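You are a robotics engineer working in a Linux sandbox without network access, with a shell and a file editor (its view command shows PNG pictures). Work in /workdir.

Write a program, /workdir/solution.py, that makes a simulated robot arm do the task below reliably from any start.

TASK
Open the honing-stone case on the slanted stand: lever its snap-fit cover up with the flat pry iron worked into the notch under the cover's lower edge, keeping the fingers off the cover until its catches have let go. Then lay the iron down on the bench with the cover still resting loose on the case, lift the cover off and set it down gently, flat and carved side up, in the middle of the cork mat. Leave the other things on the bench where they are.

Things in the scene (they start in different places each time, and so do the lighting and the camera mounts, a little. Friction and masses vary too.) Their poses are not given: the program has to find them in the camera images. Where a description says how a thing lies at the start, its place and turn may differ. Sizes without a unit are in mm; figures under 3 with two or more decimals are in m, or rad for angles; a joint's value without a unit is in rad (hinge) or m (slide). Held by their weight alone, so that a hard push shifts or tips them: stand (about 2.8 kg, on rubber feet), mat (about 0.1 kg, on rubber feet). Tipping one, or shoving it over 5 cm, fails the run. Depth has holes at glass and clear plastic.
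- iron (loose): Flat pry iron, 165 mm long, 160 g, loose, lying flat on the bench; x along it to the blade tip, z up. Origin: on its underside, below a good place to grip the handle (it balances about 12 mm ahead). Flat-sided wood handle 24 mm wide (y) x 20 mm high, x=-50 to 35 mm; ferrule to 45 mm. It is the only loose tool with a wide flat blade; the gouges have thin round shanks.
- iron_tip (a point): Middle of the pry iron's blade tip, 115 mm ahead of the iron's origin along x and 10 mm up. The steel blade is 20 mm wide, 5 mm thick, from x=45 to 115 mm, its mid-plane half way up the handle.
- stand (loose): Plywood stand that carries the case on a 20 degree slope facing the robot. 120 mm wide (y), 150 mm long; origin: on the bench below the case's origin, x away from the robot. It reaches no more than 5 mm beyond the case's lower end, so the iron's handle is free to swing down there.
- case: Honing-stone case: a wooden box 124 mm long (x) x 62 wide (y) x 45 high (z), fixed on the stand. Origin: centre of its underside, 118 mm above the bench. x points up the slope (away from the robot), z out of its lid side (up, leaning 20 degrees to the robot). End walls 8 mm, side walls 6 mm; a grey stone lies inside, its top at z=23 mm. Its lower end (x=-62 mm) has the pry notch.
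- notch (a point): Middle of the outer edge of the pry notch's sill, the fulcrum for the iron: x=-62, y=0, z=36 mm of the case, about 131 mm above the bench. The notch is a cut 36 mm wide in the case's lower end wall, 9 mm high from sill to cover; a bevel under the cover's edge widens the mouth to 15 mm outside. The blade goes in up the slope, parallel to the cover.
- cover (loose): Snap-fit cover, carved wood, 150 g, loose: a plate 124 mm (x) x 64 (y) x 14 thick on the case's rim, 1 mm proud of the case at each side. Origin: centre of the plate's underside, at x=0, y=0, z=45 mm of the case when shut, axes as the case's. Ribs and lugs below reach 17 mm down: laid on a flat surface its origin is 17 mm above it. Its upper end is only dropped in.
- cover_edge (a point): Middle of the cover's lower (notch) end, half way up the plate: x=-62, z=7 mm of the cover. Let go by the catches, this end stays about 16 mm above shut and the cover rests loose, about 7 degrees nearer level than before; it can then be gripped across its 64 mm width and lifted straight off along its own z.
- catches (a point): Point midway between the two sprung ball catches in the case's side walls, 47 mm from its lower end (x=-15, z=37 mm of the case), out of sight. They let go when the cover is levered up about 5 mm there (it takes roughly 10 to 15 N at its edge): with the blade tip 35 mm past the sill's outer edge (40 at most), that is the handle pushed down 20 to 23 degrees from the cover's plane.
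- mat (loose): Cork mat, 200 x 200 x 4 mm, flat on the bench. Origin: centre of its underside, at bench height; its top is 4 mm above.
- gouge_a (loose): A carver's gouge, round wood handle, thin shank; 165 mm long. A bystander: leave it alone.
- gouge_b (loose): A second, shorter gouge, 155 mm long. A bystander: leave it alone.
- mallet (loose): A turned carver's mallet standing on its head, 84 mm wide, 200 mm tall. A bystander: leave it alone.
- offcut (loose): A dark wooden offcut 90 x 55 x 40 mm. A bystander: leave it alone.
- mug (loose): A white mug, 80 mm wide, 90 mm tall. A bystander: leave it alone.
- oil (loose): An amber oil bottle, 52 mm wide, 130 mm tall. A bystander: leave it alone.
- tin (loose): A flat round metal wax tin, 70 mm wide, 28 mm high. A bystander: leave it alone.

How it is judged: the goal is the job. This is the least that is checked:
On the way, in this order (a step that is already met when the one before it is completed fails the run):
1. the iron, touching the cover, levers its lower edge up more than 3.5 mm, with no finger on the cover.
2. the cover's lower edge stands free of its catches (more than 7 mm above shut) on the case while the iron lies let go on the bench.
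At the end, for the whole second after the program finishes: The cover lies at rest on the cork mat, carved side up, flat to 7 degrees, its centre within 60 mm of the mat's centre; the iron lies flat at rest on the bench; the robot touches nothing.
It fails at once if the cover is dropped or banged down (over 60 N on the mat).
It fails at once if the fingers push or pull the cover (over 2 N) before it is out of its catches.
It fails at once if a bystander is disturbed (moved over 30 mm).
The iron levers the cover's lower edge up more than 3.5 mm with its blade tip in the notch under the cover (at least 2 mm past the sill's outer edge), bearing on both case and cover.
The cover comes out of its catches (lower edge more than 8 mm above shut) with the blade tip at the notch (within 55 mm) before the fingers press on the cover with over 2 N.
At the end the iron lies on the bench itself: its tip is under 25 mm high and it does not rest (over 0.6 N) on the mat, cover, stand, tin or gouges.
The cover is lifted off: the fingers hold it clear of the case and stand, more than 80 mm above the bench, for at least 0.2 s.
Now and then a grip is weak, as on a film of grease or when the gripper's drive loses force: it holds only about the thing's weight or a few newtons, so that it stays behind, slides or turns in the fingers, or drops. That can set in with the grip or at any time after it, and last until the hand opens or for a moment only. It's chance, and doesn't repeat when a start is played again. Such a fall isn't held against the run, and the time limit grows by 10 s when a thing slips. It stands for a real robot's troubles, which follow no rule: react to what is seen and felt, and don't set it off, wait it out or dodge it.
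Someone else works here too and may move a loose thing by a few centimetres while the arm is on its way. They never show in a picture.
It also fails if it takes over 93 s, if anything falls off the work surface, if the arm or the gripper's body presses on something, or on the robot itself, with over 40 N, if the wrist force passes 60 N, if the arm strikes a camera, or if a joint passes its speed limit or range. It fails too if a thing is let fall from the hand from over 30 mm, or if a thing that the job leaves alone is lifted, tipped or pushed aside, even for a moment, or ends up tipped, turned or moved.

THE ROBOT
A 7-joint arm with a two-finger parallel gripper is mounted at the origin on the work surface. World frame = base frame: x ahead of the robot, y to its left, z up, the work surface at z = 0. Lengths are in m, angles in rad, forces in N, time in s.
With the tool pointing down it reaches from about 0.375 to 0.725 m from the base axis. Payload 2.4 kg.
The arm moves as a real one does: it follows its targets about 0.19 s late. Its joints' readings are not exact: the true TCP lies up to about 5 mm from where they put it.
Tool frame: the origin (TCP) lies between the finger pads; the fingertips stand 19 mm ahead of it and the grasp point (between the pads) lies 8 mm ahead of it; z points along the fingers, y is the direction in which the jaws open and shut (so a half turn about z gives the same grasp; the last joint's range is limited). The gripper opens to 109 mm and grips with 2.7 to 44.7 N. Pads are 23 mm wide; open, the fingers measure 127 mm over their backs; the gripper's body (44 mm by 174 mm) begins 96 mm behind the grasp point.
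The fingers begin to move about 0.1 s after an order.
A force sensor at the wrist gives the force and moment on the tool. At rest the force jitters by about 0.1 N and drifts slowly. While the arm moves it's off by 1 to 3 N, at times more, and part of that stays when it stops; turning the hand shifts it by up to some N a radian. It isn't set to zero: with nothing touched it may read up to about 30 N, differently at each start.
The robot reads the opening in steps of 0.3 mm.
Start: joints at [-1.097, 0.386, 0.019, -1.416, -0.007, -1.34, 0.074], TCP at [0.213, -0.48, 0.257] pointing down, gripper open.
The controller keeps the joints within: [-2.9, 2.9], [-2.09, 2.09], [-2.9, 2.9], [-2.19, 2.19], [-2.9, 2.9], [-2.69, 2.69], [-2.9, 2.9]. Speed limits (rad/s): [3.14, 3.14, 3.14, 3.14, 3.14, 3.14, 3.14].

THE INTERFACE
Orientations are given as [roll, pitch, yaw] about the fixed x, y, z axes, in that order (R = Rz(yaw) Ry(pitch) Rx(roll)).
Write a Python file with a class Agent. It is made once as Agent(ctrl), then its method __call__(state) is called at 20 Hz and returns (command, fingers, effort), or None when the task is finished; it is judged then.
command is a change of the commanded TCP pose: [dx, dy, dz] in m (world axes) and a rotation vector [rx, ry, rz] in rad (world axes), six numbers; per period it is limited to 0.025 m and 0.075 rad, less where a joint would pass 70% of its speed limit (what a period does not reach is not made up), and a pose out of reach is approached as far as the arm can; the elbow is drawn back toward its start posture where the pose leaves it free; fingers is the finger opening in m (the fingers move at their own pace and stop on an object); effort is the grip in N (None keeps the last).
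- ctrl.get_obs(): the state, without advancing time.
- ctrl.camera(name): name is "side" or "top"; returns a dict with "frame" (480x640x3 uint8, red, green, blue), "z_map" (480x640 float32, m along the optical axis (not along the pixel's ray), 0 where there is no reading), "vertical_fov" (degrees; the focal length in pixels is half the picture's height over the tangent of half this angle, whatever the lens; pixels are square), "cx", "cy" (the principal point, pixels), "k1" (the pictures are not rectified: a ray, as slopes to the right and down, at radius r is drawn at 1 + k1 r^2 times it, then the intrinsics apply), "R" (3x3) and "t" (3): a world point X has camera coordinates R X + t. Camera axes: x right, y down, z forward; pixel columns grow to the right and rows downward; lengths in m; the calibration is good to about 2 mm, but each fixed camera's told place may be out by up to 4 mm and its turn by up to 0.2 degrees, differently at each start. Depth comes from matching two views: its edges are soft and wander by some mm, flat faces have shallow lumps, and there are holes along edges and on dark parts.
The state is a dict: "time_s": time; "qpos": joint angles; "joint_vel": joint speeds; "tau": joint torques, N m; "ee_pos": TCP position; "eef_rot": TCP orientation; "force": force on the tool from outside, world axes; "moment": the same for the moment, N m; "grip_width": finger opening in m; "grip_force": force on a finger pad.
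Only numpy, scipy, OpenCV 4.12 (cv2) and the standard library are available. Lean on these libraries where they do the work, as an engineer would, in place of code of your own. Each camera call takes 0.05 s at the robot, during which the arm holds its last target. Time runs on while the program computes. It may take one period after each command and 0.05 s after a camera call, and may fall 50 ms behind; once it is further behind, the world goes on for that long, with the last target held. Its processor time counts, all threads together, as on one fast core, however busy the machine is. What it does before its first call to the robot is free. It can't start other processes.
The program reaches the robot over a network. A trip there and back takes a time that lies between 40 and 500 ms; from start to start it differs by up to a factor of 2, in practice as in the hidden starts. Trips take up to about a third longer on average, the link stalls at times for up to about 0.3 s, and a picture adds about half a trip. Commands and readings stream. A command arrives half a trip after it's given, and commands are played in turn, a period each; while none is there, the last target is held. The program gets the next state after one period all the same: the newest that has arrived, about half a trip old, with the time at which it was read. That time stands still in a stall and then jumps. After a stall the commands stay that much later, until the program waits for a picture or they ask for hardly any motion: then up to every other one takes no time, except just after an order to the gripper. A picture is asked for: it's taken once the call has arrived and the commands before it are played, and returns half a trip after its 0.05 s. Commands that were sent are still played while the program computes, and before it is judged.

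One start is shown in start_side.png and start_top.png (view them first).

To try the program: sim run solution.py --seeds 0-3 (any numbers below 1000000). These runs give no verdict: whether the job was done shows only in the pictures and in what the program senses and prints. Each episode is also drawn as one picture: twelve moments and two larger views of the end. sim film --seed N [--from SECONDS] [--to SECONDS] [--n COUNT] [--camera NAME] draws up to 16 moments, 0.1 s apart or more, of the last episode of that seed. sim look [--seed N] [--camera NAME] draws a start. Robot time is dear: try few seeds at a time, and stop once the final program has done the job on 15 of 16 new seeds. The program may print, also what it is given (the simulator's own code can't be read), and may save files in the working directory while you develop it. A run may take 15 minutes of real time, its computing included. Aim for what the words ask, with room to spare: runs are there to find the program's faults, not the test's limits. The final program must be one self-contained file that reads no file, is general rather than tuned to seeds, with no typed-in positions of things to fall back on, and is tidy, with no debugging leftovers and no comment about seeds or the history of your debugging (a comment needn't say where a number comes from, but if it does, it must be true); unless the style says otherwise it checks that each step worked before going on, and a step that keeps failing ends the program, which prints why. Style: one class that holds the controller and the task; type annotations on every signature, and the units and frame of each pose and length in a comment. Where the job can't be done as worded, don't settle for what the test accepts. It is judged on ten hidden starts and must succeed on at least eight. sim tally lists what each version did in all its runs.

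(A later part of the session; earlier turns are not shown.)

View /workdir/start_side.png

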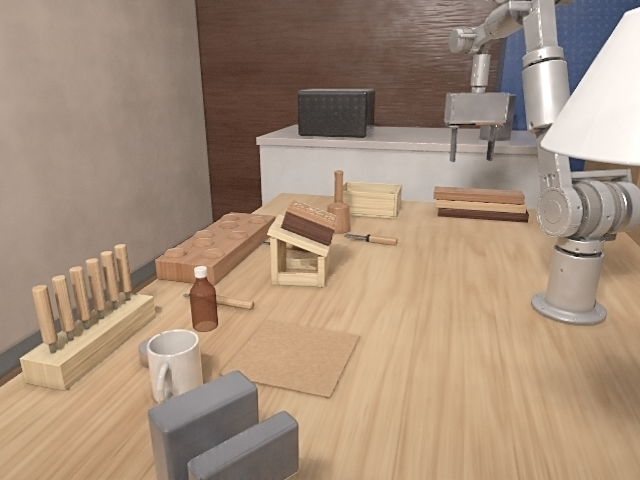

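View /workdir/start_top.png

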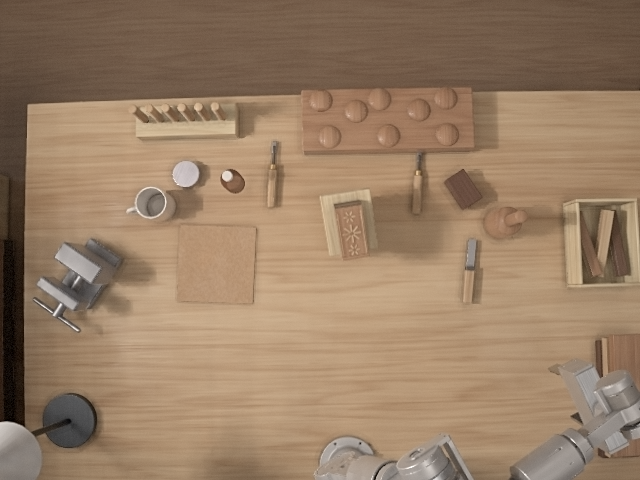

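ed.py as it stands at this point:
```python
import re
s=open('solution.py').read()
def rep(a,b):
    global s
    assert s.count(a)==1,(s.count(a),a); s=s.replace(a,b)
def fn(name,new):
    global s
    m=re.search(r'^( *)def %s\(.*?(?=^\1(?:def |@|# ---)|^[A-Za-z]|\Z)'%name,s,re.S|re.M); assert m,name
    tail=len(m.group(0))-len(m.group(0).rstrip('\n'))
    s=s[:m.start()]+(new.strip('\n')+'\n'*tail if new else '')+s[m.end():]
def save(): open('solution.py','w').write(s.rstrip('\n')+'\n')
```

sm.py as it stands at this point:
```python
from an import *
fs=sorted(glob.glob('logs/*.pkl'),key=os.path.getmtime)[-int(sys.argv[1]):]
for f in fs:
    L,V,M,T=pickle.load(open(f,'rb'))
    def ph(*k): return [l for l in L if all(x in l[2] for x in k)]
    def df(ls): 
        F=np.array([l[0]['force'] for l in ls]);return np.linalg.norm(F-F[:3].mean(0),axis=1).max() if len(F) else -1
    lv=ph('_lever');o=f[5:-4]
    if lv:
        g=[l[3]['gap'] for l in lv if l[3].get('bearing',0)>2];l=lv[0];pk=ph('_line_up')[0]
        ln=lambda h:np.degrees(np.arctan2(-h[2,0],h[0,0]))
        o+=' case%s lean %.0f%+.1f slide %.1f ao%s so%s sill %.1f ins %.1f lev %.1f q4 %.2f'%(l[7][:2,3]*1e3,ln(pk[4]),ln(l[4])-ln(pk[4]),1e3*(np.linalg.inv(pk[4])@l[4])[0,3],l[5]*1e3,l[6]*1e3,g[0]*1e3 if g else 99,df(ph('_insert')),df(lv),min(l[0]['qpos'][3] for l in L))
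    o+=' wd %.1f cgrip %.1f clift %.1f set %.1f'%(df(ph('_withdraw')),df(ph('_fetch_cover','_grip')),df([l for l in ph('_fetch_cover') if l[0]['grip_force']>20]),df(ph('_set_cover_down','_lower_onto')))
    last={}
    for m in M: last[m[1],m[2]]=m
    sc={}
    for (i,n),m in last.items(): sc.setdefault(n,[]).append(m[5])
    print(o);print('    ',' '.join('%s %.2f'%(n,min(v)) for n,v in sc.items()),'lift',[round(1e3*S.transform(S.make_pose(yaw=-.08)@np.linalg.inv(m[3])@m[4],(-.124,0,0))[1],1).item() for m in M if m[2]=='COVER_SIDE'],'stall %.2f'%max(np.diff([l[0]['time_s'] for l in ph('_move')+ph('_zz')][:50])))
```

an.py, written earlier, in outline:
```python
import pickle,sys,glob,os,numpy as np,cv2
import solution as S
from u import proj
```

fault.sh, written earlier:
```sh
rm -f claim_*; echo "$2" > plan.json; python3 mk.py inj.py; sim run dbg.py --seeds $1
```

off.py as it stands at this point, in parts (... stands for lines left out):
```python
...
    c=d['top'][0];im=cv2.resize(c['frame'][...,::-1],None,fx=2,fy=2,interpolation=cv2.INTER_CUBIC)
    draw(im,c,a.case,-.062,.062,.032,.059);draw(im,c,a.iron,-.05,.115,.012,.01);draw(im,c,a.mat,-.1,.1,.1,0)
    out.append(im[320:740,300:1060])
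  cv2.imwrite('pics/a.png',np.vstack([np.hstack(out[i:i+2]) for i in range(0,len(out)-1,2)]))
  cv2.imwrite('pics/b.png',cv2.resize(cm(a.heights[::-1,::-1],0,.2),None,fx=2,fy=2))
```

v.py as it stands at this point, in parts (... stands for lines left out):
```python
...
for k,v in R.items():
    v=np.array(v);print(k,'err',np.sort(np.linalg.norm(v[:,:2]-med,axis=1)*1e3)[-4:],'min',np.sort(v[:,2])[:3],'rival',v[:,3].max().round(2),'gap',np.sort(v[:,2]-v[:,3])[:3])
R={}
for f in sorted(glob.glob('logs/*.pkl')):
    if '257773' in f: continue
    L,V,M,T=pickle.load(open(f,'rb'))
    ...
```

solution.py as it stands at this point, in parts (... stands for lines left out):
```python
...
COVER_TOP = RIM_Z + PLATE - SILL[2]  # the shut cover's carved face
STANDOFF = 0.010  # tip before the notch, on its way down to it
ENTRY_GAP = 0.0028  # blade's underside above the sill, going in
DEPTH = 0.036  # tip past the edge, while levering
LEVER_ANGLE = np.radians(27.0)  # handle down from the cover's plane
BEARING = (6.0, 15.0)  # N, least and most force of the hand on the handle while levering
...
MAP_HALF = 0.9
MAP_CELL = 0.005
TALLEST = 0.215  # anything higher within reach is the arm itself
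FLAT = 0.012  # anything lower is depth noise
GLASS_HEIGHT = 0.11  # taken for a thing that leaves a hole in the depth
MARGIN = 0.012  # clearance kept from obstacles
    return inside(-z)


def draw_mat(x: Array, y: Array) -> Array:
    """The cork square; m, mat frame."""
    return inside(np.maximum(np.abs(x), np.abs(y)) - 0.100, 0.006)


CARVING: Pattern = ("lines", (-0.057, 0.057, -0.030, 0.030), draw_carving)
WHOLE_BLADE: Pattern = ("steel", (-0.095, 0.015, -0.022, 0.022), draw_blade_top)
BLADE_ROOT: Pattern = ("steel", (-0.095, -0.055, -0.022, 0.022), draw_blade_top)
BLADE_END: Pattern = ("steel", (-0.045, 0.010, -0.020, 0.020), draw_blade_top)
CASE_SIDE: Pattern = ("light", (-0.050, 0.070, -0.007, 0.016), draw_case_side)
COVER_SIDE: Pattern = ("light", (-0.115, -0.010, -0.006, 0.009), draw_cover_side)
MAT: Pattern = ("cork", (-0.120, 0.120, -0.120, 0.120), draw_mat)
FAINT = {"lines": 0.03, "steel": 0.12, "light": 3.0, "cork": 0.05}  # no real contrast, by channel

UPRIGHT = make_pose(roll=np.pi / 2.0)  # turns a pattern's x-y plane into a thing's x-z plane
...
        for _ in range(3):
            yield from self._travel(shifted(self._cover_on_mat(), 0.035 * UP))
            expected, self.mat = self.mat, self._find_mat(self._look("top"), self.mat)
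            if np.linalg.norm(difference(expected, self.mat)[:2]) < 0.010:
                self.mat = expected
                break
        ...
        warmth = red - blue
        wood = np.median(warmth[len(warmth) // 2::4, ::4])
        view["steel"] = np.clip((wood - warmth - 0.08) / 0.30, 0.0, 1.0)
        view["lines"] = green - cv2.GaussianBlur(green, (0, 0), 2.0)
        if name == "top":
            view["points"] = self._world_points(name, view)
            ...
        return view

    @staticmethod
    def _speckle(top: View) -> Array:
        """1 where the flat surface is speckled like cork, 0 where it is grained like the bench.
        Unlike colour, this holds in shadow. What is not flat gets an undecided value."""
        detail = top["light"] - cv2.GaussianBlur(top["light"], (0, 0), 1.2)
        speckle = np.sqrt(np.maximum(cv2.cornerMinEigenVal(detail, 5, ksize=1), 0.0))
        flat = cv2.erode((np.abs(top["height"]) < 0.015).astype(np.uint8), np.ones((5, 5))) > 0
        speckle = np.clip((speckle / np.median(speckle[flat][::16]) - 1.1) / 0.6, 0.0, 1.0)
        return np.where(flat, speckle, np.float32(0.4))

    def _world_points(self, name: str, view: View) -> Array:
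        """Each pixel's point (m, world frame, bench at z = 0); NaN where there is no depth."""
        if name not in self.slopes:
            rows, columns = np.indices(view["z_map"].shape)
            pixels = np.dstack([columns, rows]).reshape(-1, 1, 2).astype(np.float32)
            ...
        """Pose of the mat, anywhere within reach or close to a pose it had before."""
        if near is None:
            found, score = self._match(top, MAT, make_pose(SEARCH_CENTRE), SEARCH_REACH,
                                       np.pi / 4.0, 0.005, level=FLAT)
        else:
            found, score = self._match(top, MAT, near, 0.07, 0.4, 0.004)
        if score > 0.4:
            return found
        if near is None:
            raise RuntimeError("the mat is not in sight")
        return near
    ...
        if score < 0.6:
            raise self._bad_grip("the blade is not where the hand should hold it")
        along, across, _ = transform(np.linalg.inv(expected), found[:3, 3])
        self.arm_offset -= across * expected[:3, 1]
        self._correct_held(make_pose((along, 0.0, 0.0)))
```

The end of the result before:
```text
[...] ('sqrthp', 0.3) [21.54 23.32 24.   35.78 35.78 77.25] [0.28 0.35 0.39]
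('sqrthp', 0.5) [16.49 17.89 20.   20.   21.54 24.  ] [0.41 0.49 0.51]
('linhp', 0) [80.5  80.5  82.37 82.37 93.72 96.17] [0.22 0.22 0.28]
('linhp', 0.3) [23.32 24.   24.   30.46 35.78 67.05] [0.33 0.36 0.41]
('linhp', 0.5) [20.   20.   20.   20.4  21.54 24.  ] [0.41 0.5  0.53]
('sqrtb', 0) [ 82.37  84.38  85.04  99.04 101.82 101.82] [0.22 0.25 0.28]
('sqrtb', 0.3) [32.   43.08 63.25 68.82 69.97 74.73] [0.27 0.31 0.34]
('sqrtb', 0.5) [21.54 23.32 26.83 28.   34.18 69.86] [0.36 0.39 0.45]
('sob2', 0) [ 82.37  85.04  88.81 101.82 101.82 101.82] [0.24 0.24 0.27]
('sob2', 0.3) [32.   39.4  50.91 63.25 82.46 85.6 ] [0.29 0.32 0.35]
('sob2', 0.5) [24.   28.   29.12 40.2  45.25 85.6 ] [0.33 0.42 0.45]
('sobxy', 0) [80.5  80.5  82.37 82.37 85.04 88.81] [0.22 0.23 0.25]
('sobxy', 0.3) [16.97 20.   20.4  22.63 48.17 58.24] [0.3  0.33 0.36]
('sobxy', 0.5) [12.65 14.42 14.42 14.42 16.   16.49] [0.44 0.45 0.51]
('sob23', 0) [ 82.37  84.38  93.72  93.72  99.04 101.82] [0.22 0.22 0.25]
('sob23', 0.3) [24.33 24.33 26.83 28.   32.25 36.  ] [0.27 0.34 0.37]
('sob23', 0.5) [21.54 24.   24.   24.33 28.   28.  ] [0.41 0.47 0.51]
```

```bash
cd /workdir; cat > v2.py <<'E'
exec(open('v.py').read().split('R={}')[0])
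rows=[]
for i,d in enumerate(D):
    a=S.Agent(C(d));a.state=d['st'];top=a._look('top');F=feats(top)
    top['cork']=fin(top,F['sqrthp'],0.)
    p,s=a._match(top,S.MAT,S.make_pose(S.SEARCH_CENTRE),.5,np.pi/4,.005)
    L=np.sqrt(top['light']);det=L-cv2.GaussianBlur(L,(0,0),2)
    sl=np.s_[130:400,90:560]
    rows.append((s,np.hstack([top['frame'][sl][...,::-1],cm(top['cork'][sl],0,1),cm(fin(top,F['sob2'],0)[sl],0,1),cv2.cvtColor(np.clip(det[sl]*300+128,0,255).astype('u1'),8)])))
rows.sort(key=lambda r:r[0]);print([round(r[0],2) for r in rows])
cv2.imwrite('pics/a.png',np.vstack([r[1] for r in rows[:5]]))
E
python3 v2.py
```

View /workdir/pics/a.png

```text
[0.5, 0.54, 0.59, 0.66, 0.67, 0.71, 0.71, 0.72, 0.72, 0.73, 0.73, 0.74, 0.74, 0.74, 0.74, 0.75, 0.75, 0.75, 0.76, 0.76, 0.76, 0.76, 0.77, 0.77, 0.77, 0.78, 0.78, 0.79, 0.81, 0.83]
```

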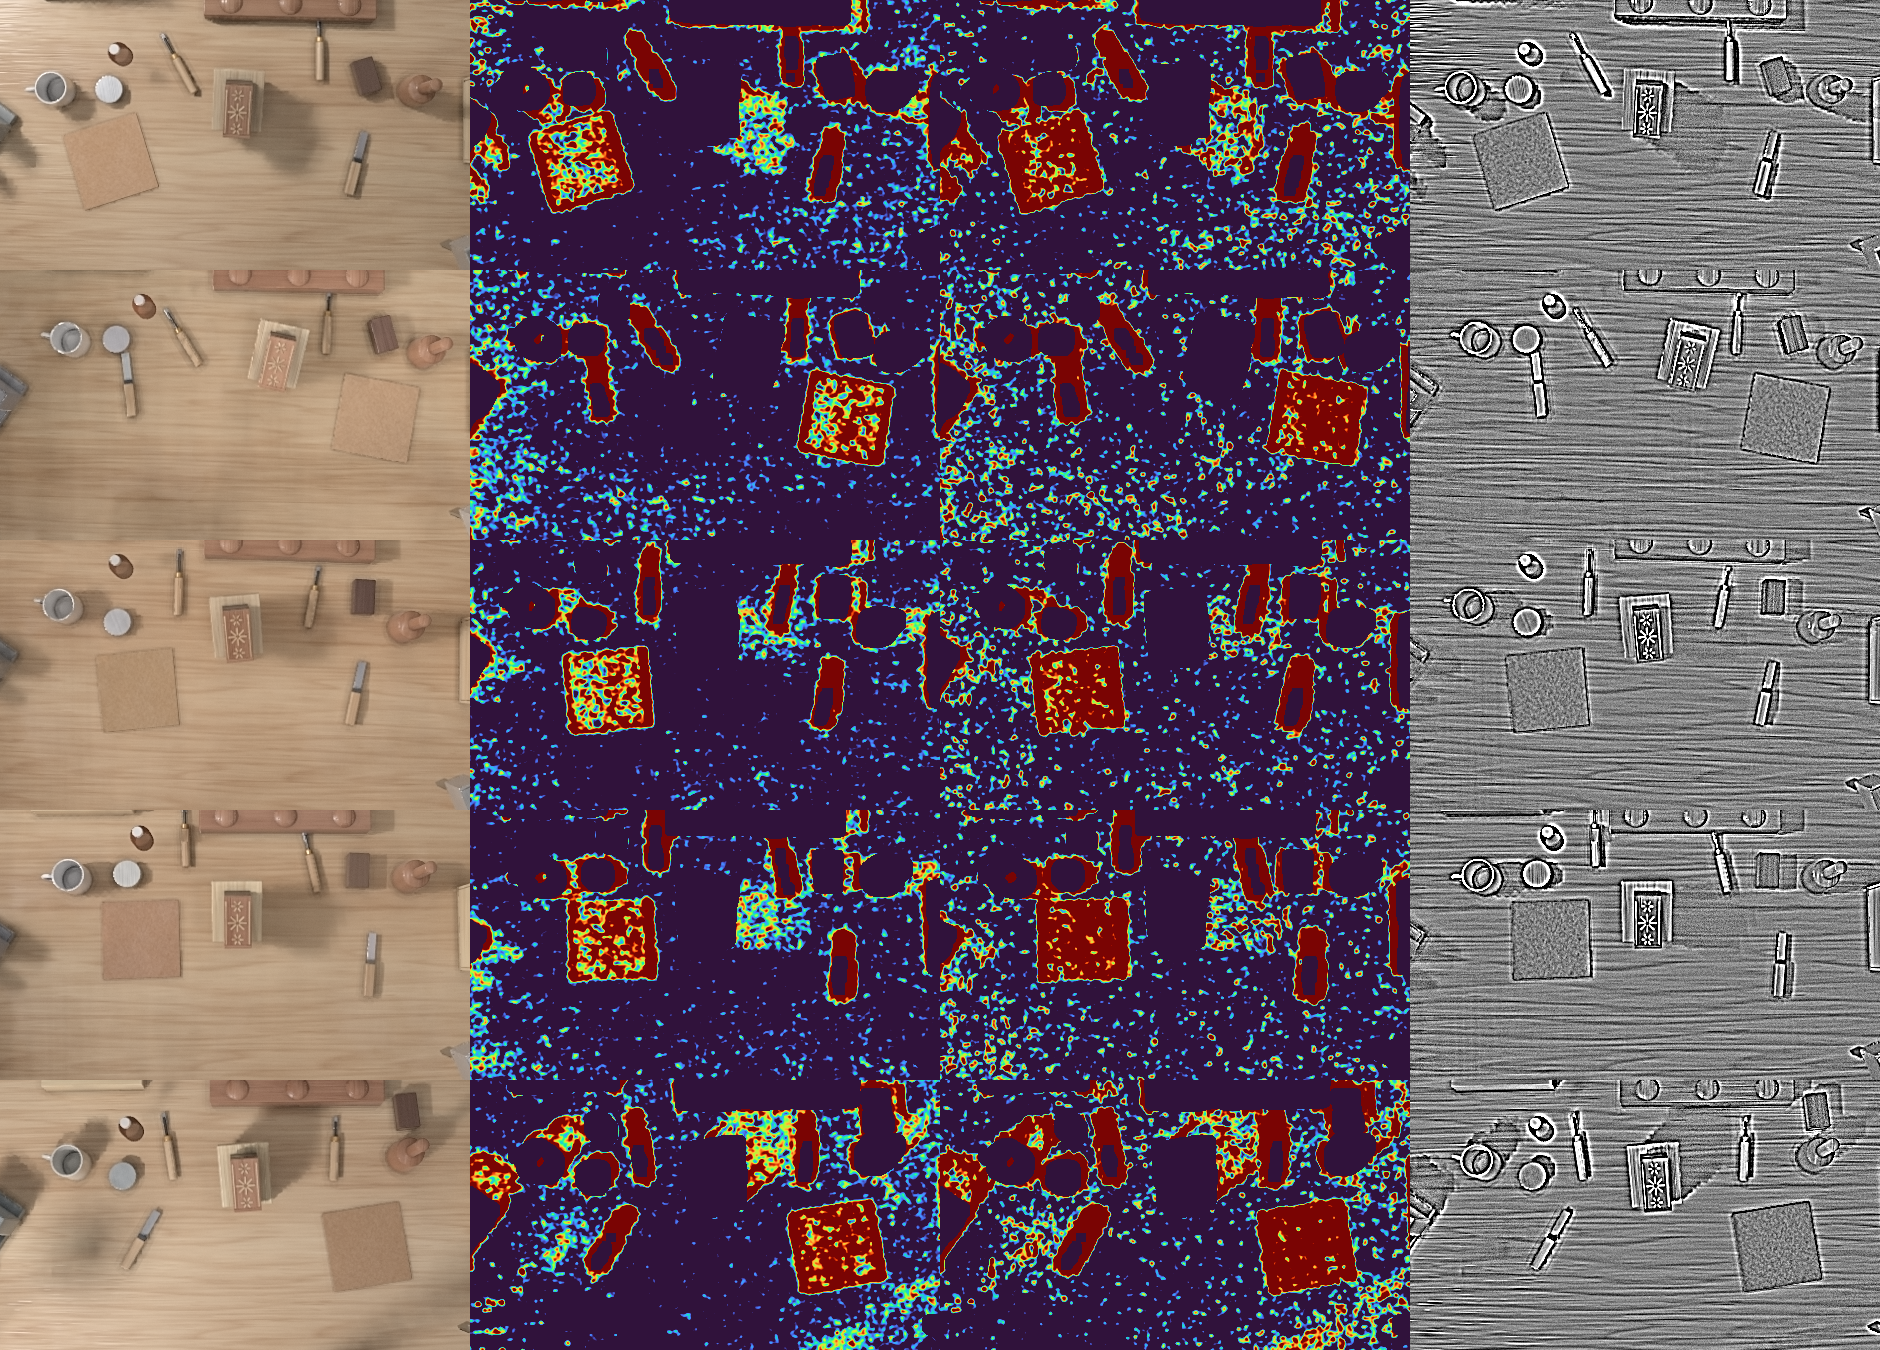

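```bash
cd /workdir; cat > v2.py <<'E'
exec(open('v.py').read().split('R={}')[0])
def iso(top,fill,sig=.7,blk=7):
    L=np.sqrt(top['light']);det=cv2.GaussianBlur(L,(0,0),sig)-cv2.GaussianBlur(L,(0,0),2)
    e=cv2.cornerEigenValsAndVecs(det,blk,3);r=np.minimum(e[...,0],e[...,1])/(np.maximum(e[...,0],e[...,1])+1e-12)
    flat=cv2.erode((abs(top['height'])<.017).astype('u1'),np.ones((9,9)))>0
    return np.where(flat,np.clip((r-.15)/.3,0,1),np.float32(fill))
def pat(h,e): return ('cork',(-e,e,-e,e),lambda x,y:S.inside(np.maximum(abs(x),abs(y))-h,.01))
def opts(top,fill):
    F=feats(top)
    yield 'sob2',fin(top,F['sob2'],fill),pat(.112,.14)
    yield 'sqrtb',fin(top,F['sqrtb'],fill),pat(.112,.14)
    yield 'sqrthp',fin(top,F['sqrthp'],fill),pat(.109,.14)
    yield 'iso',iso(top,fill),pat(.092,.13)
    yield 'both',(iso(top,fill)+fin(top,F['sob2'],fill))/2,pat(.1,.14)
R={}
for d in D:
    a=S.Agent(C(d));a.state=d['st'];top=a._look('top')
    for k,top['cork'],P in opts(top,.3):
        p,s=a._match(top,P,S.make_pose(S.SEARCH_CENTRE),.5,np.pi/4,.005)
        q=proj(top,S.transform(p,np.array([[1,1,0],[1,-1,0],[-1,-1,0],[-1,1,0]])*.12)).astype('i4');cv2.fillConvexPoly(top['cork'],q,0)
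        _,s2=a._match(top,P,S.make_pose(S.SEARCH_CENTRE),.5,np.pi/4,.005)
        R.setdefault(k,[]).append((*p[:2,3],s,s2))
med=np.median([np.array(v)[:,:2] for v in R.values()],0)
for k,v in R.items():
    v=np.array(v);print(k,'err',np.sort(np.linalg.norm(v[:,:2]-med,axis=1)*1e3)[-4:],'min',np.sort(v[:,2])[:3],'rival',v[:,3].max().round(2),'gap',np.sort(v[:,2]-v[:,3])[:3])
R={}
for f in sorted(glob.glob('logs/*.pkl')):
    if '257773' in f: continue
    L,V,M,T=pickle.load(open(f,'rb'))
    m0=[m for m in M if m[2]=='MAT'][0]
    for m in M:
        if m[2]=='MAT' and m[0]>1:
            st,n,v=V[m[1]];a=S.Agent(C({'top':[v]}));a.state=st;top=a._look('top')
            for fill in(.3,.5,.6):
              for k,top['cork'],P in opts(top,fill):
                r,s=a._match(top,P,m0[4],.07,.4,.004);R.setdefault((k,fill),[]).append((np.linalg.norm(1e3*(r-m0[4])[:2,3]),s))
for k,v in sorted(R.items()): v=np.array(v);print(k,np.sort(v[:,0])[-6:],np.sort(v[:,1])[[0,1,5]])
E
python3 v2.py
```

```text
sob2 err [2.92 3.   3.19 5.  ] min [0.79 0.8  0.8 ] rival 0.58 gap [0.23 0.24 0.26]
sqrtb err [2.76 3.19 3.66 4.13] min [0.8  0.82 0.82] rival 0.58 gap [0.26 0.28 0.29]
sqrthp err [4.13 4.27 5.   5.  ] min [0.69 0.79 0.83] rival 0.66 gap [0.16 0.24 0.27]
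iso err [20.69 21.31 21.98 22.6 ] min [0.79 0.8  0.8 ] rival 0.7 gap [0.13 0.14 0.16]
both err [15.   15.   15.   17.63] min [0.81 0.81 0.81] rival 0.66 gap [0.19 0.2  0.2 ]
('both', 0.3) [24.   24.   29.12 35.78 36.   75.89] [0.33 0.44 0.52]
('both', 0.5) [20.  20.  20.  20.  20.4 32. ] [0.39 0.55 0.62]
('both', 0.6) [20.   20.   20.   20.   20.4  28.28] [0.46 0.58 0.65]
('iso', 0.3) [32.   32.25 32.98 32.98 34.18 72.44] [0.36 0.42 0.46]
('iso', 0.5) [24.33 28.   28.28 29.12 29.12 32.98] [0.51 0.52 0.55]
('iso', 0.6) [24.33 24.33 24.33 25.3  28.28 29.12] [0.56 0.56 0.59]
('sob2', 0.3) [ 8.    8.    8.94  8.94 16.   16.49] [0.28 0.34 0.51]
('sob2', 0.5) [ 5.66  8.    8.    8.94  8.94 12.65] [0.39 0.49 0.62]
('sob2', 0.6) [ 5.66  8.    8.    8.94  8.94 12.65] [0.45 0.53 0.67]
('sqrtb', 0.3) [ 5.66  8.    8.    8.    8.94 12.65] [0.29 0.38 0.51]
('sqrtb', 0.5) [5.66 5.66 8.   8.   8.94 8.94] [0.41 0.5  0.65]
('sqrtb', 0.6) [5.66 5.66 5.66 8.   8.94 8.94] [0.47 0.55 0.7 ]
('sqrthp', 0.3) [8.   8.   8.   8.   8.94 8.94] [0.4  0.47 0.56]
('sqrthp', 0.5) [4.   4.   5.66 8.   8.94 8.94] [0.52 0.59 0.68]
('sqrthp', 0.6) [4.   5.66 5.66 8.   8.94 8.94] [0.57 0.63 0.71]
```

```bash
cd /workdir; cat > e5.py <<'E'
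from ed import *
fn('_speckle','''
    def _speckle(top: View) -> Array:
        """1 where a flat surface is speckled along the picture's rows, as cork is, and 0 where
        it is smooth, as the bench is along its grain. Unlike colour, this holds in shadow.
        What is not flat is left undecided."""
        flat = cv2.erode((np.abs(top["height"]) < 0.017).astype(np.uint8), np.ones((9, 9))) > 0
        detail = np.abs(cv2.Sobel(np.sqrt(top["light"]), cv2.CV_32F, 2, 0, ksize=5))
        detail = np.minimum(detail, 4.0 * np.median(detail[flat][::16]))
        detail = cv2.GaussianBlur(detail, (0, 0), 1.5)
        speckle = np.clip((detail / np.median(detail[flat][::16]) - 1.1) / 0.7, 0.0, 1.0)
        return np.where(flat, speckle, np.float32(0.45))
''')
fn('draw_mat','''
def draw_mat(x: Array, y: Array) -> Array:
    """The cork square, widened by the reach of the speckle filter; m, mat frame."""
    return inside(np.maximum(np.abs(x), np.abs(y)) - 0.112, 0.010)
''')
rep('(-0.120, 0.120, -0.120, 0.120)','(-0.140, 0.140, -0.140, 0.140)')
rep('np.pi / 4.0, 0.005, level=FLAT)','np.pi / 4.0, 0.005)')
rep('''        if score > 0.4:
            return found
        if near is None:''','''        if score > 0.55:
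            return found
        if near is None:''')
rep('difference(expected, self.mat)[:2]) < 0.010','difference(expected, self.mat)[:2]) < 0.015')
rep('BLADE_END: Pattern = ("steel"','BLADE_END: Pattern = ("blue"')
rep('FAINT = {"lines": 0.03, "steel": 0.12, "light": 3.0, "cork": 0.05}  # no real contrast, by channel','# By channel, a contrast too faint to mean anything.\nFAINT = {"lines": 0.03, "steel": 0.12, "blue": 4.0, "light": 3.0, "cork": 0.05}')
rep('''        view["lines"] =''','''        view["blue"] = view["frame"][..., 2].astype(np.float32) - view["frame"][..., 0]
        view["lines"] =''')
rep('''        self.arm_offset -= across''','''        along -= BLADE_HALF * np.tan(rise_of(expected))  # the blade's end face shows as well
        self.arm_offset -= across''')
rep('DEPTH = 0.036','DEPTH = 0.035')
rep('FLAT = 0.012','FLAT = 0.014')
save()
E
python3 e5.py; cat > v3.py <<'E'
from off import *
class B(S.Agent):
    def _match(s,v,p,*a,**k):
        r=super()._match(v,p,*a,**k); s.sc[names[id(p)]]=round(r[1],2); return r
o=[];med=[]
for d in D:
    a=B(C(d));a.sc={};a.state=d['st']
    for _ in a._survey():pass
    top=a._look('top');s=a.sc['MAT']
    a.opening=.064;g,ok=a._choose_iron_grasp(a.iron);a.load='iron';a.held=np.linalg.inv(g)
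    a.state=dict(a.state,ee_pos=a._tool_for(a._iron_at_notch(-.03,0,0))[:3,3]);pl=a._free_place();a._cover_on_mat
    a.load='cover';a.held=np.linalg.inv(S.grasp_pose((0,0,.009),0));a._cover_on_mat()
    q=proj(top,S.transform(a.mat,np.array([[1,1,0],[1,-1,0],[-1,-1,0],[-1,1,0]])*.12)).astype('i4');cv2.fillConvexPoly(top['cork'],q,0)
    o.append((s,a._match(top,S.MAT,S.make_pose(S.SEARCH_CENTRE),.5,np.pi/4,.005)[1],ok,*pl[:2,3],*a.mat[:2,3]))
print(np.array(o).round(2).T)
E
python3 v3.py
bash fault.sh 18-21 '[["weak",["_lever"],2.0,99],["drop",["_set_cover_down","_travel"],0.6,0.35],["drop",["_fetch_cover","_move"],0.0,0.9],["drop",["_stow_iron","_travel"],0.5,0.35]]'
```

```text
[[ 0.94  0.93  0.89  0.9   0.87  0.89  0.92  0.92  0.88  0.81  0.92  0.86  0.94  0.84  0.93  0.92  0.9   0.79  0.9   0.91  0.79  0.92  0.92  0.9   0.89  0.89  0.8   0.79  0.88  0.84]
 [ 0.5   0.64  0.5   0.53  0.49  0.58  0.52  0.53  0.52  0.6   0.53  0.55  0.54  0.52  0.5   0.51  0.53  0.57  0.53  0.59  0.55  0.55  0.56  0.52  0.52  0.52  0.56  0.61  0.51  0.55]
 [ 1.    1.    1.    1.    1.    1.    1.    1.    1.    1.    1.    1.    1.    1.    1.    1.    1.    1.    1.    1.    1.    1.    1.    1.    1.    1.    1.    1.    1.    1.  ]
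 [ 0.34  0.36  0.4   0.36  0.44  0.44  0.4   0.4   0.4   0.4   0.4   0.3   0.44  0.44  0.32  0.46  0.32  0.32  0.42  0.46  0.3   0.38  0.44  0.44  0.46  0.48  0.34  0.36  0.42  0.36]
 [ 0.14 -0.08 -0.08 -0.1  -0.14 -0.04 -0.08  0.14 -0.1   0.14 -0.04  0.1  -0.12 -0.08  0.3   0.06 -0.28  0.26  0.18  0.16  0.24  0.08  0.12  0.16 -0.14  0.12 -0.08 -0.1   0.06  0.18]
 [ 0.39  0.41  0.46  0.5   0.48  0.45  0.47  0.45  0.45  0.49  0.43  0.48  0.4   0.51  0.46  0.38  0.41  0.47  0.4   0.41  0.42  0.44  0.41  0.47  0.46  0.39  0.42  0.52  0.48  0.46]
 [-0.24  0.25  0.33  0.29  0.29  0.34  0.36 -0.29  0.26 -0.26  0.25 -0.25  0.34  0.29 -0.26 -0.31  0.22 -0.29 -0.35 -0.32 -0.33 -0.29 -0.32 -0.33  0.25 -0.3   0.33  0.24 -0.34 -0.34]]
seed 18: ran (90.42 s, 0.33 s of it while the program computed)
  peaks (forces smoothed over 0.04 s; joint_speed as a share of its limit): {'wrist_N': 8.24, 'joint_speed': 0.67}; upsets: ['iron was moved 35 mm at 3.4 s']
  printed:
      0.0 s  surveying the bench
      0.0 s  prying the cover loose
    FAULT ['weak', ['_lever'], 2.0, 99]
     27.2 s  setback: the blade does not bear on the sill
     27.6 s  prying the cover loose
     63.5 s  laying the iron down
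     72.0 s  moving the cover to the mat
     88.6 s  the cover lies 5 mm from the middle of the mat
     88.6 s  done
    log 143256
seed 19: ran (53.41 s, 0.26 s of it while the program computed)
  peaks (forces smoothed over 0.04 s; joint_speed as a share of its limit): {'wrist_N': 8.14, 'joint_speed': 0.34}
  printed:
      0.0 s  surveying the bench
      0.0 s  prying the cover loose
    FAULT ['drop', ['_stow_iron', '_travel'], 0.5, 0.35]
     31.6 s  laying the iron down
     32.8 s  setback: the iron slipped out of the fingers
     33.2 s  laying the iron down
     35.0 s  moving the cover to the mat
     51.6 s  the cover lies 4 mm from the middle of the mat
     51.6 s  done
    log 26074
seed 20: ran (54.01 s, 1.52 s of it while the program computed)
  peaks (forces smoothed over 0.04 s; joint_speed as a share of its limit): {'wrist_N': 8.8, 'joint_speed': 0.37}; upsets: ['iron was moved 26 mm at 1.5 s']
  printed:
      0.0 s  surveying the bench
      0.0 s  prying the cover loose
    FAULT ['drop', ['_set_cover_down', '_travel'], 0.6, 0.35]
     31.4 s  laying the iron down
     40.0 s  moving the cover to the mat
     48.0 s  setback: the cover slipped out of the fingers
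     48.4 s  moving the cover to the mat
     50.5 s  setback: there is no room to grip the cover
     51.3 s  moving the cover to the mat
     51.3 s  setback: there is no room to grip the cover
     52.0 s  moving the cover to the mat
     52.0 s  setback: there is no room to grip the cover
     52.7 s  giving up: moving the cover to the mat failed 4 times, last because there is no room to grip the cover
    log 69137
seed 21: ran (63.76 s, 0.32 s of it while the program computed)
  peaks (forces smoothed over 0.04 s; joint_speed as a share of its limit): {'wrist_N': 8.69, 'joint_speed': 0.36}
  printed:
      0.0 s  surveying the bench
      0.0 s  prying the cover loose
    FAULT ['drop', ['_fetch_cover', '_move'], 0.0, 0.9]
     30.0 s  laying the iron down
     37.5 s  moving the cover to the mat
     44.2 s  setback: the cover slipped out of the fingers
     44.6 s  moving the cover to the mat
     62.0 s  the cover lies 2 mm from the middle of the mat
     62.0 s  done
    log 104969
seed 18 drawn, picture: /workdir/pics/film_48_18.png
seed 19 drawn, picture: /workdir/pics/film_48_19.png
seed 20 drawn, picture: /workdir/pics/film_48_20.png
seed 21 drawn, picture: /workdir/pics/film_48_21.png
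4 run
```

View /workdir/pics/film_48_20.png

```bash
cd /workdir; python3 sm.py 4; python3 an.py 69137 m | tail -8;  python3 an.py 143256 p | cut -c1-150 | awk '$1>22 && $1<50'| grep -v settle; cat > v.py <<'E'
from an import *
L,V,M,T=load('143256')
q=np.array([abs(l[0]['joint_vel']) for l in L]);i=q.max(1).argmax();print(L[i][0]['time_s'],L[i][2],q[i],L[i][0]['qpos'])
E
python3 v.py
```

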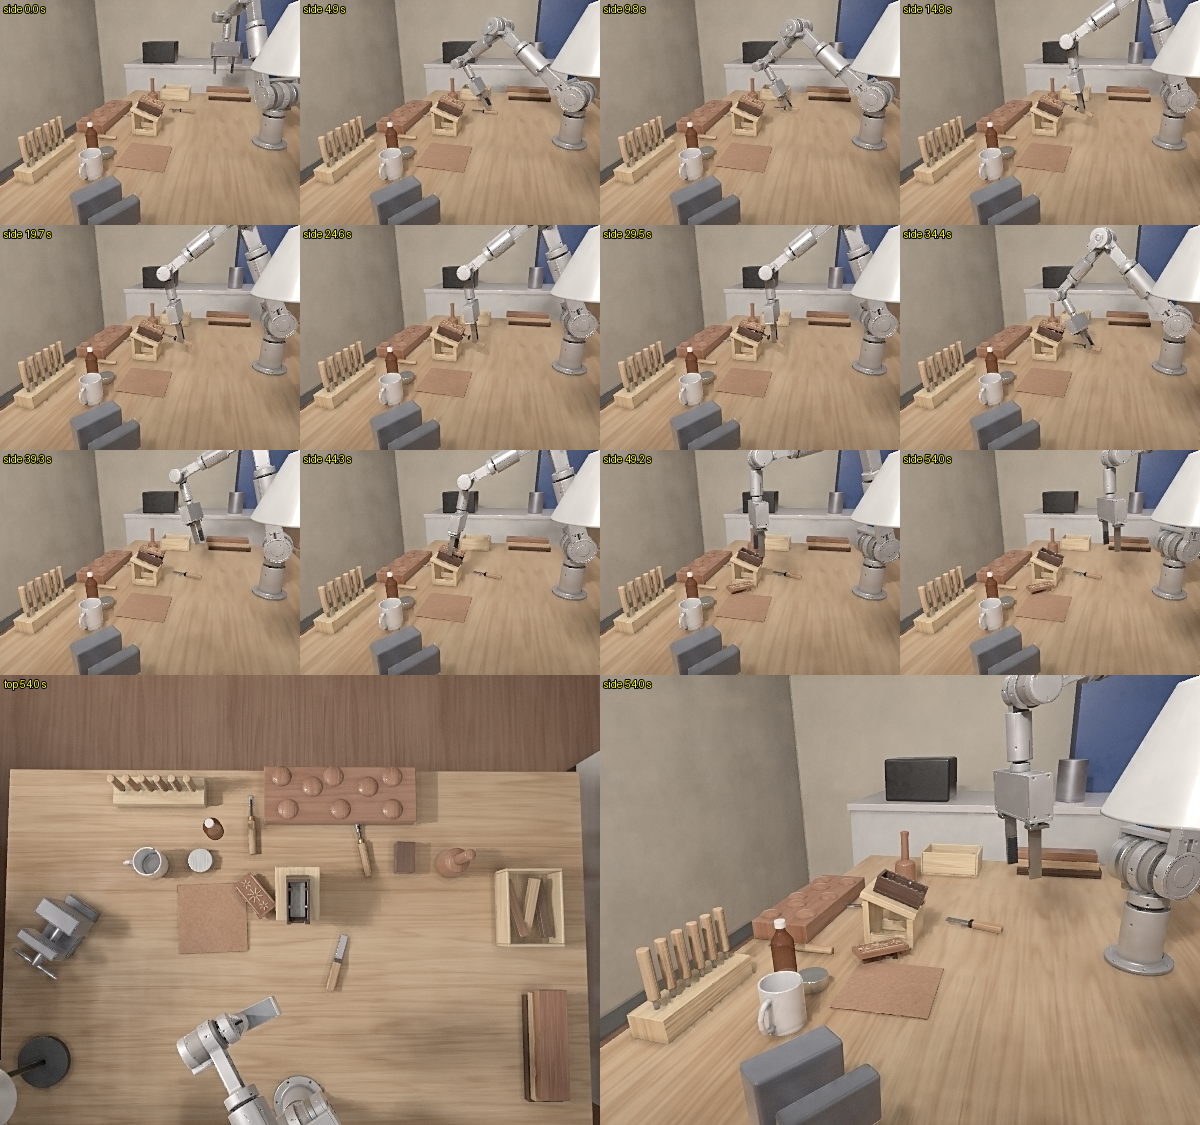

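```text
26074 case[606.6  48.5] lean 22+0.8 slide 0.7 ao[-0.5 -2.5  2.4] so[ 1.1 -0.2  3.6] sill -1.7 ins 0.9 lev 9.9 q4 -2.13 wd 9.7 cgrip 2.8 clift 3.9 set 5.6
     CARVING 0.59 MAT 0.60 WHOLE_BLADE 0.96 CASE_SIDE 0.98 BLADE_END 0.96 COVER_SIDE 0.93 lift [16.0, 15.1] stall 0.45
69137 case[574.4   1.6] lean 32+1.6 slide 1.0 ao[-0.   5.   2.8] so[5.  0.  0.1] sill -2.2 ins 1.1 lev 9.4 q4 -2.11 wd 8.3 cgrip 1.9 clift 3.1 set -1.0
     CARVING 0.79 MAT 0.80 WHOLE_BLADE 0.96 CASE_SIDE 0.98 BLADE_END 0.95 COVER_SIDE 0.86 lift [19.7, 16.5] stall 0.45
104969 case[655.  -34.7] lean 20+0.8 slide 3.1 ao[-0.7 -3.5  2.9] so[-9.9  1.9 -1.5] sill -1.6 ins 1.2 lev 10.5 q4 -2.07 wd 10.6 cgrip 1.1 clift 2.6 set 7.3
     CARVING 0.61 MAT 0.58 WHOLE_BLADE 0.96 CASE_SIDE 0.99 BLADE_END 0.96 COVER_SIDE 0.94 lift [15.8, 14.8] stall 0.36
143256 case[586.1   5.9] lean 28+1.2 slide -0.6 ao[-0.3 -1.4  3.2] so[-0.7  0.1 -3.8] sill -1.9 ins 1.3 lev 10.0 q4 -2.14 wd 8.6 cgrip 2.1 clift 2.8 set 9.1
     CARVING 0.65 MAT 0.39 WHOLE_BLADE 0.96 CASE_SIDE 0.96 BLADE_END 0.95 COVER_SIDE 0.86 lift [0.9, 19.4, 16.8] stall 0.35
52.0 14 CARVING 0.18 [18.  2.] -0.0
52.0 14 CARVING 0.19 [-4.2 -0.6] -0.0
52.0 14 CARVING 0.24 [-75.2  17.3] -86.4
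52.0 14 CARVING 0.25 [-0.  -0.6] -0.9
52.0 14 CARVING 0.67 [140.8 121.6] 39.6
52.0 14 CARVING 0.79 [-1.2  1.2] 0.0
52.0 15 CASE_SIDE 0.98 [ 5. -1.] 0.0
52.0 15 CASE_SIDE 0.98 [ 0.  -0.3] 0.0
22.13 _pry_cover/_insert/_wait [448.3  31.1 129.7] [-0.2 -0.7 -1.3] w23.7 g44 held [-3.2  0.  29.8] 29.2 ao [-0.3 -1.4  3.2] so [-0.7  0.1 -3.8]
22.48 _pry_cover/_lever/_mean_force [452.4  30.3 131.1] [-0.1 -0.9 -1.3] w23.7 g44 held [-3.2  0.  29.8] 29.2 ao [-0.3 -1.4  3.2] so [-0.7  0.1 -3.8]
22.68 _pry_cover/_lever [452.6  30.3 131.2] [ 0.  -0.5 -1.5] w23.7 g44 held [-3.2  0.  29.8] 29.2 ao [-0.3 -1.4  3.2] so [-0.7  0.1 -3.8]
27.23 _wait [457.9  29.5 114.6] [-0.   0.2 -0.1] w24.0 g3 held [-3.2  0.  29.8] 29.2 ao [-0.3 -1.4  3.2] so [-0.7  0.1 -3.8]
27.63 _pry_cover/_withdraw/_move [458.2  29.3 114. ] [ 0.   0.4 -0.3] w24.0 g3 held [-3.2  0.  29.8] 29.2 ao [-0.3 -1.4  3.2] so [-0.7  0.1 -3.8]
29.73 _pry_cover/_lay_iron_down/_travel/_move [398.1  41.3  92.4] [-0.1 -0.4 -1.5] w24.0 g3 held [-3.2  0.  29.8] 29.2 ao [-0.3 -1.4  3.2] so [-0.7  0
32.60 _pry_cover/_lay_iron_down/_lower_onto/_mean_force [416.6 145.9  57.9] [-0.1 -0.4 -1.7] w24.0 g3 held [-3.2  0.  29.8] 29.2 ao [-0.3 -1.4  3.2] s
32.80 _pry_cover/_lay_iron_down/_lower_onto/_move [416.1 145.7  57.7] [ 0.2 -0.1 -1.4] w24.0 g3 held [-3.2  0.  29.8] 29.2 ao [-0.3 -1.4  3.2] so [-0.
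34.20 _pry_cover/_lay_iron_down/_lower_onto [417.  146.   33.1] [ 0.1 -0.7 -0.4] w24.0 g3 held [-3.2  0.  29.8] 29.2 ao [-0.3 -1.4  3.2] so [-0.7  0.1
35.15 _pry_cover/_lay_iron_down/_lower_onto/_back_off [417.1 146.   28.9] [ 0.7 -0.6  1.3] w24.0 g3 held [-3.2  0.  29.8] 29.2 ao [-0.3 -1.4  3.2] so 
35.20 _pry_cover/_lay_iron_down/_lower_onto/_wait [417.  146.   28.9] [ 1.  -0.5  3.7] w24.0 g3 held [-3.2  0.  29.8] 29.2 ao [-0.3 -1.4  3.2] so [-0.
35.50 _pry_cover/_lay_iron_down/_release [417.1 146.1  27.8] [ 0.8 -0.8  4.2] w24.0 g3 held [-3.2  0.  29.8] 29.2 ao [-0.3 -1.4  3.2] so [-0.7  0.1 -3
35.99 _pry_cover/_lay_iron_down/_move [417.1 146.1  29.4] [ 0.3 -0.8  0.3] w57.6 g0 held [-3.2  0.  29.8] 29.2 ao [-0.3 -1.4  3.2] so [-0.7  0.1 -3.8]
36.50 _pry_cover/_fetch_iron/_locate_iron/_travel/_move [417.6 146.2  46.4] [-0.9  0.6  1. ] w64.0 g0 held [-3.2  0.  29.8] 29.2 ao [-0.3 -1.4  3.2] s
38.00 _pry_cover/_fetch_iron/_pick_iron/_travel/_move [335.7 140.3  85.5] [-0.1 -0.4 -0.2] w64.0 g0 held [-3.2  0.  29.8] 29.2 ao [-0.3 -1.4  3.2] so 
39.69 _pry_cover/_fetch_iron/_pick_iron/_move [413.4 145.8  57.7] [-0.2 -0.4  0.6] w64.0 g0 held [-3.2  0.  29.8] 29.2 ao [-0.3 -1.4  3.2] so [-0.7  0
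40.94 _pry_cover/_fetch_iron/_pick_iron/_probe [413.3 145.7  30.1] [ 0.4 -1.1 -0. ] w64.0 g0 held [-3.2  0.  29.8] 29.2 ao [-0.3 -1.4  3.2] so [-0.7  
42.04 _pry_cover/_fetch_iron/_pick_iron/_probe/_back_off [413.3 145.8  24.4] [ 0.7 -0.3  2.8] w64.0 g2 held [-3.2  0.  29.8] 29.2 ao [-0.3 -1.4  3.2] 
42.09 _pry_cover/_fetch_iron/_pick_iron/_move [413.2 145.8  24.2] [ 0.9 -0.5  4.6] w64.0 g2 held [-3.2  0.  29.8] 29.2 ao [-0.3 -1.4  3.2] so [-0.7  0
42.34 _pry_cover/_fetch_iron/_pick_iron/_grip/_wait [413.2 145.7  24.2] [ 1.5 -0.1  6.8] w64.0 g3 held [-3.2  0.  29.8] 29.2 ao [-0.3 -1.4  3.2] so [-
43.19 _pry_cover/_fetch_iron/_pick_iron/_move [412.8 145.7  27.3] [-0.2 -0.5 -1.4] w24.0 g19 held [-2.3  0.  29.7] 27.9 ao [-0.3 -1.4  2.1] so [-0.7  
43.99 _pry_cover/_line_up/_travel/_move [396.6 139.5  60.8] [ 0.3 -1.3 -1.1] w23.7 g44 held [-2.3  0.  29.7] 27.9 ao [-0.3 -1.4  2.1] so [-0.7  0.1 -3
45.89 _pry_cover/_line_up/_move_blade/_move [390.1  42.3 122. ] [-0.2 -0.7 -1.5] w23.7 g44 held [-0.9  0.  29. ] 27.9 ao [-0.2 -0.8  2.1] so [-0.5  0.
47.92 _pry_cover/_line_up/_probe [417.5  37.8 144.6] [-0.  -0.5 -1. ] w23.7 g44 held [-0.9  0.  29. ] 27.9 ao [-0.2 -0.8  2.1] so [-0.5  0.1 -3.7]
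48.97 _pry_cover/_line_up/_probe/_back_off [418.8  37.4 140.9] [-1.3 -0.8  1.3] w23.7 g44 held [-0.9  0.  29. ] 27.9 ao [-0.2 -0.8  2.1] so [-0.5  0.1
49.02 _pry_cover/_line_up/_move_blade/_move [418.9  37.6 140.6] [-1.1 -0.5  2.1] w23.7 g44 held [-1.6 -0.  29.3] 27.4 ao [-0.2 -0.8  2.1] so [-0.5  0.
5.4833 ['_run', '_retry', '_pry_cover', '_fetch_iron', '_pick_iron', '_travel', '_move', '_tick'] [0.  1.1 0.3 2.1 0.3 1.8 0.1] [ 0.4  0.9  0.4 -1.  -0.2 -1.6  0.3]
```

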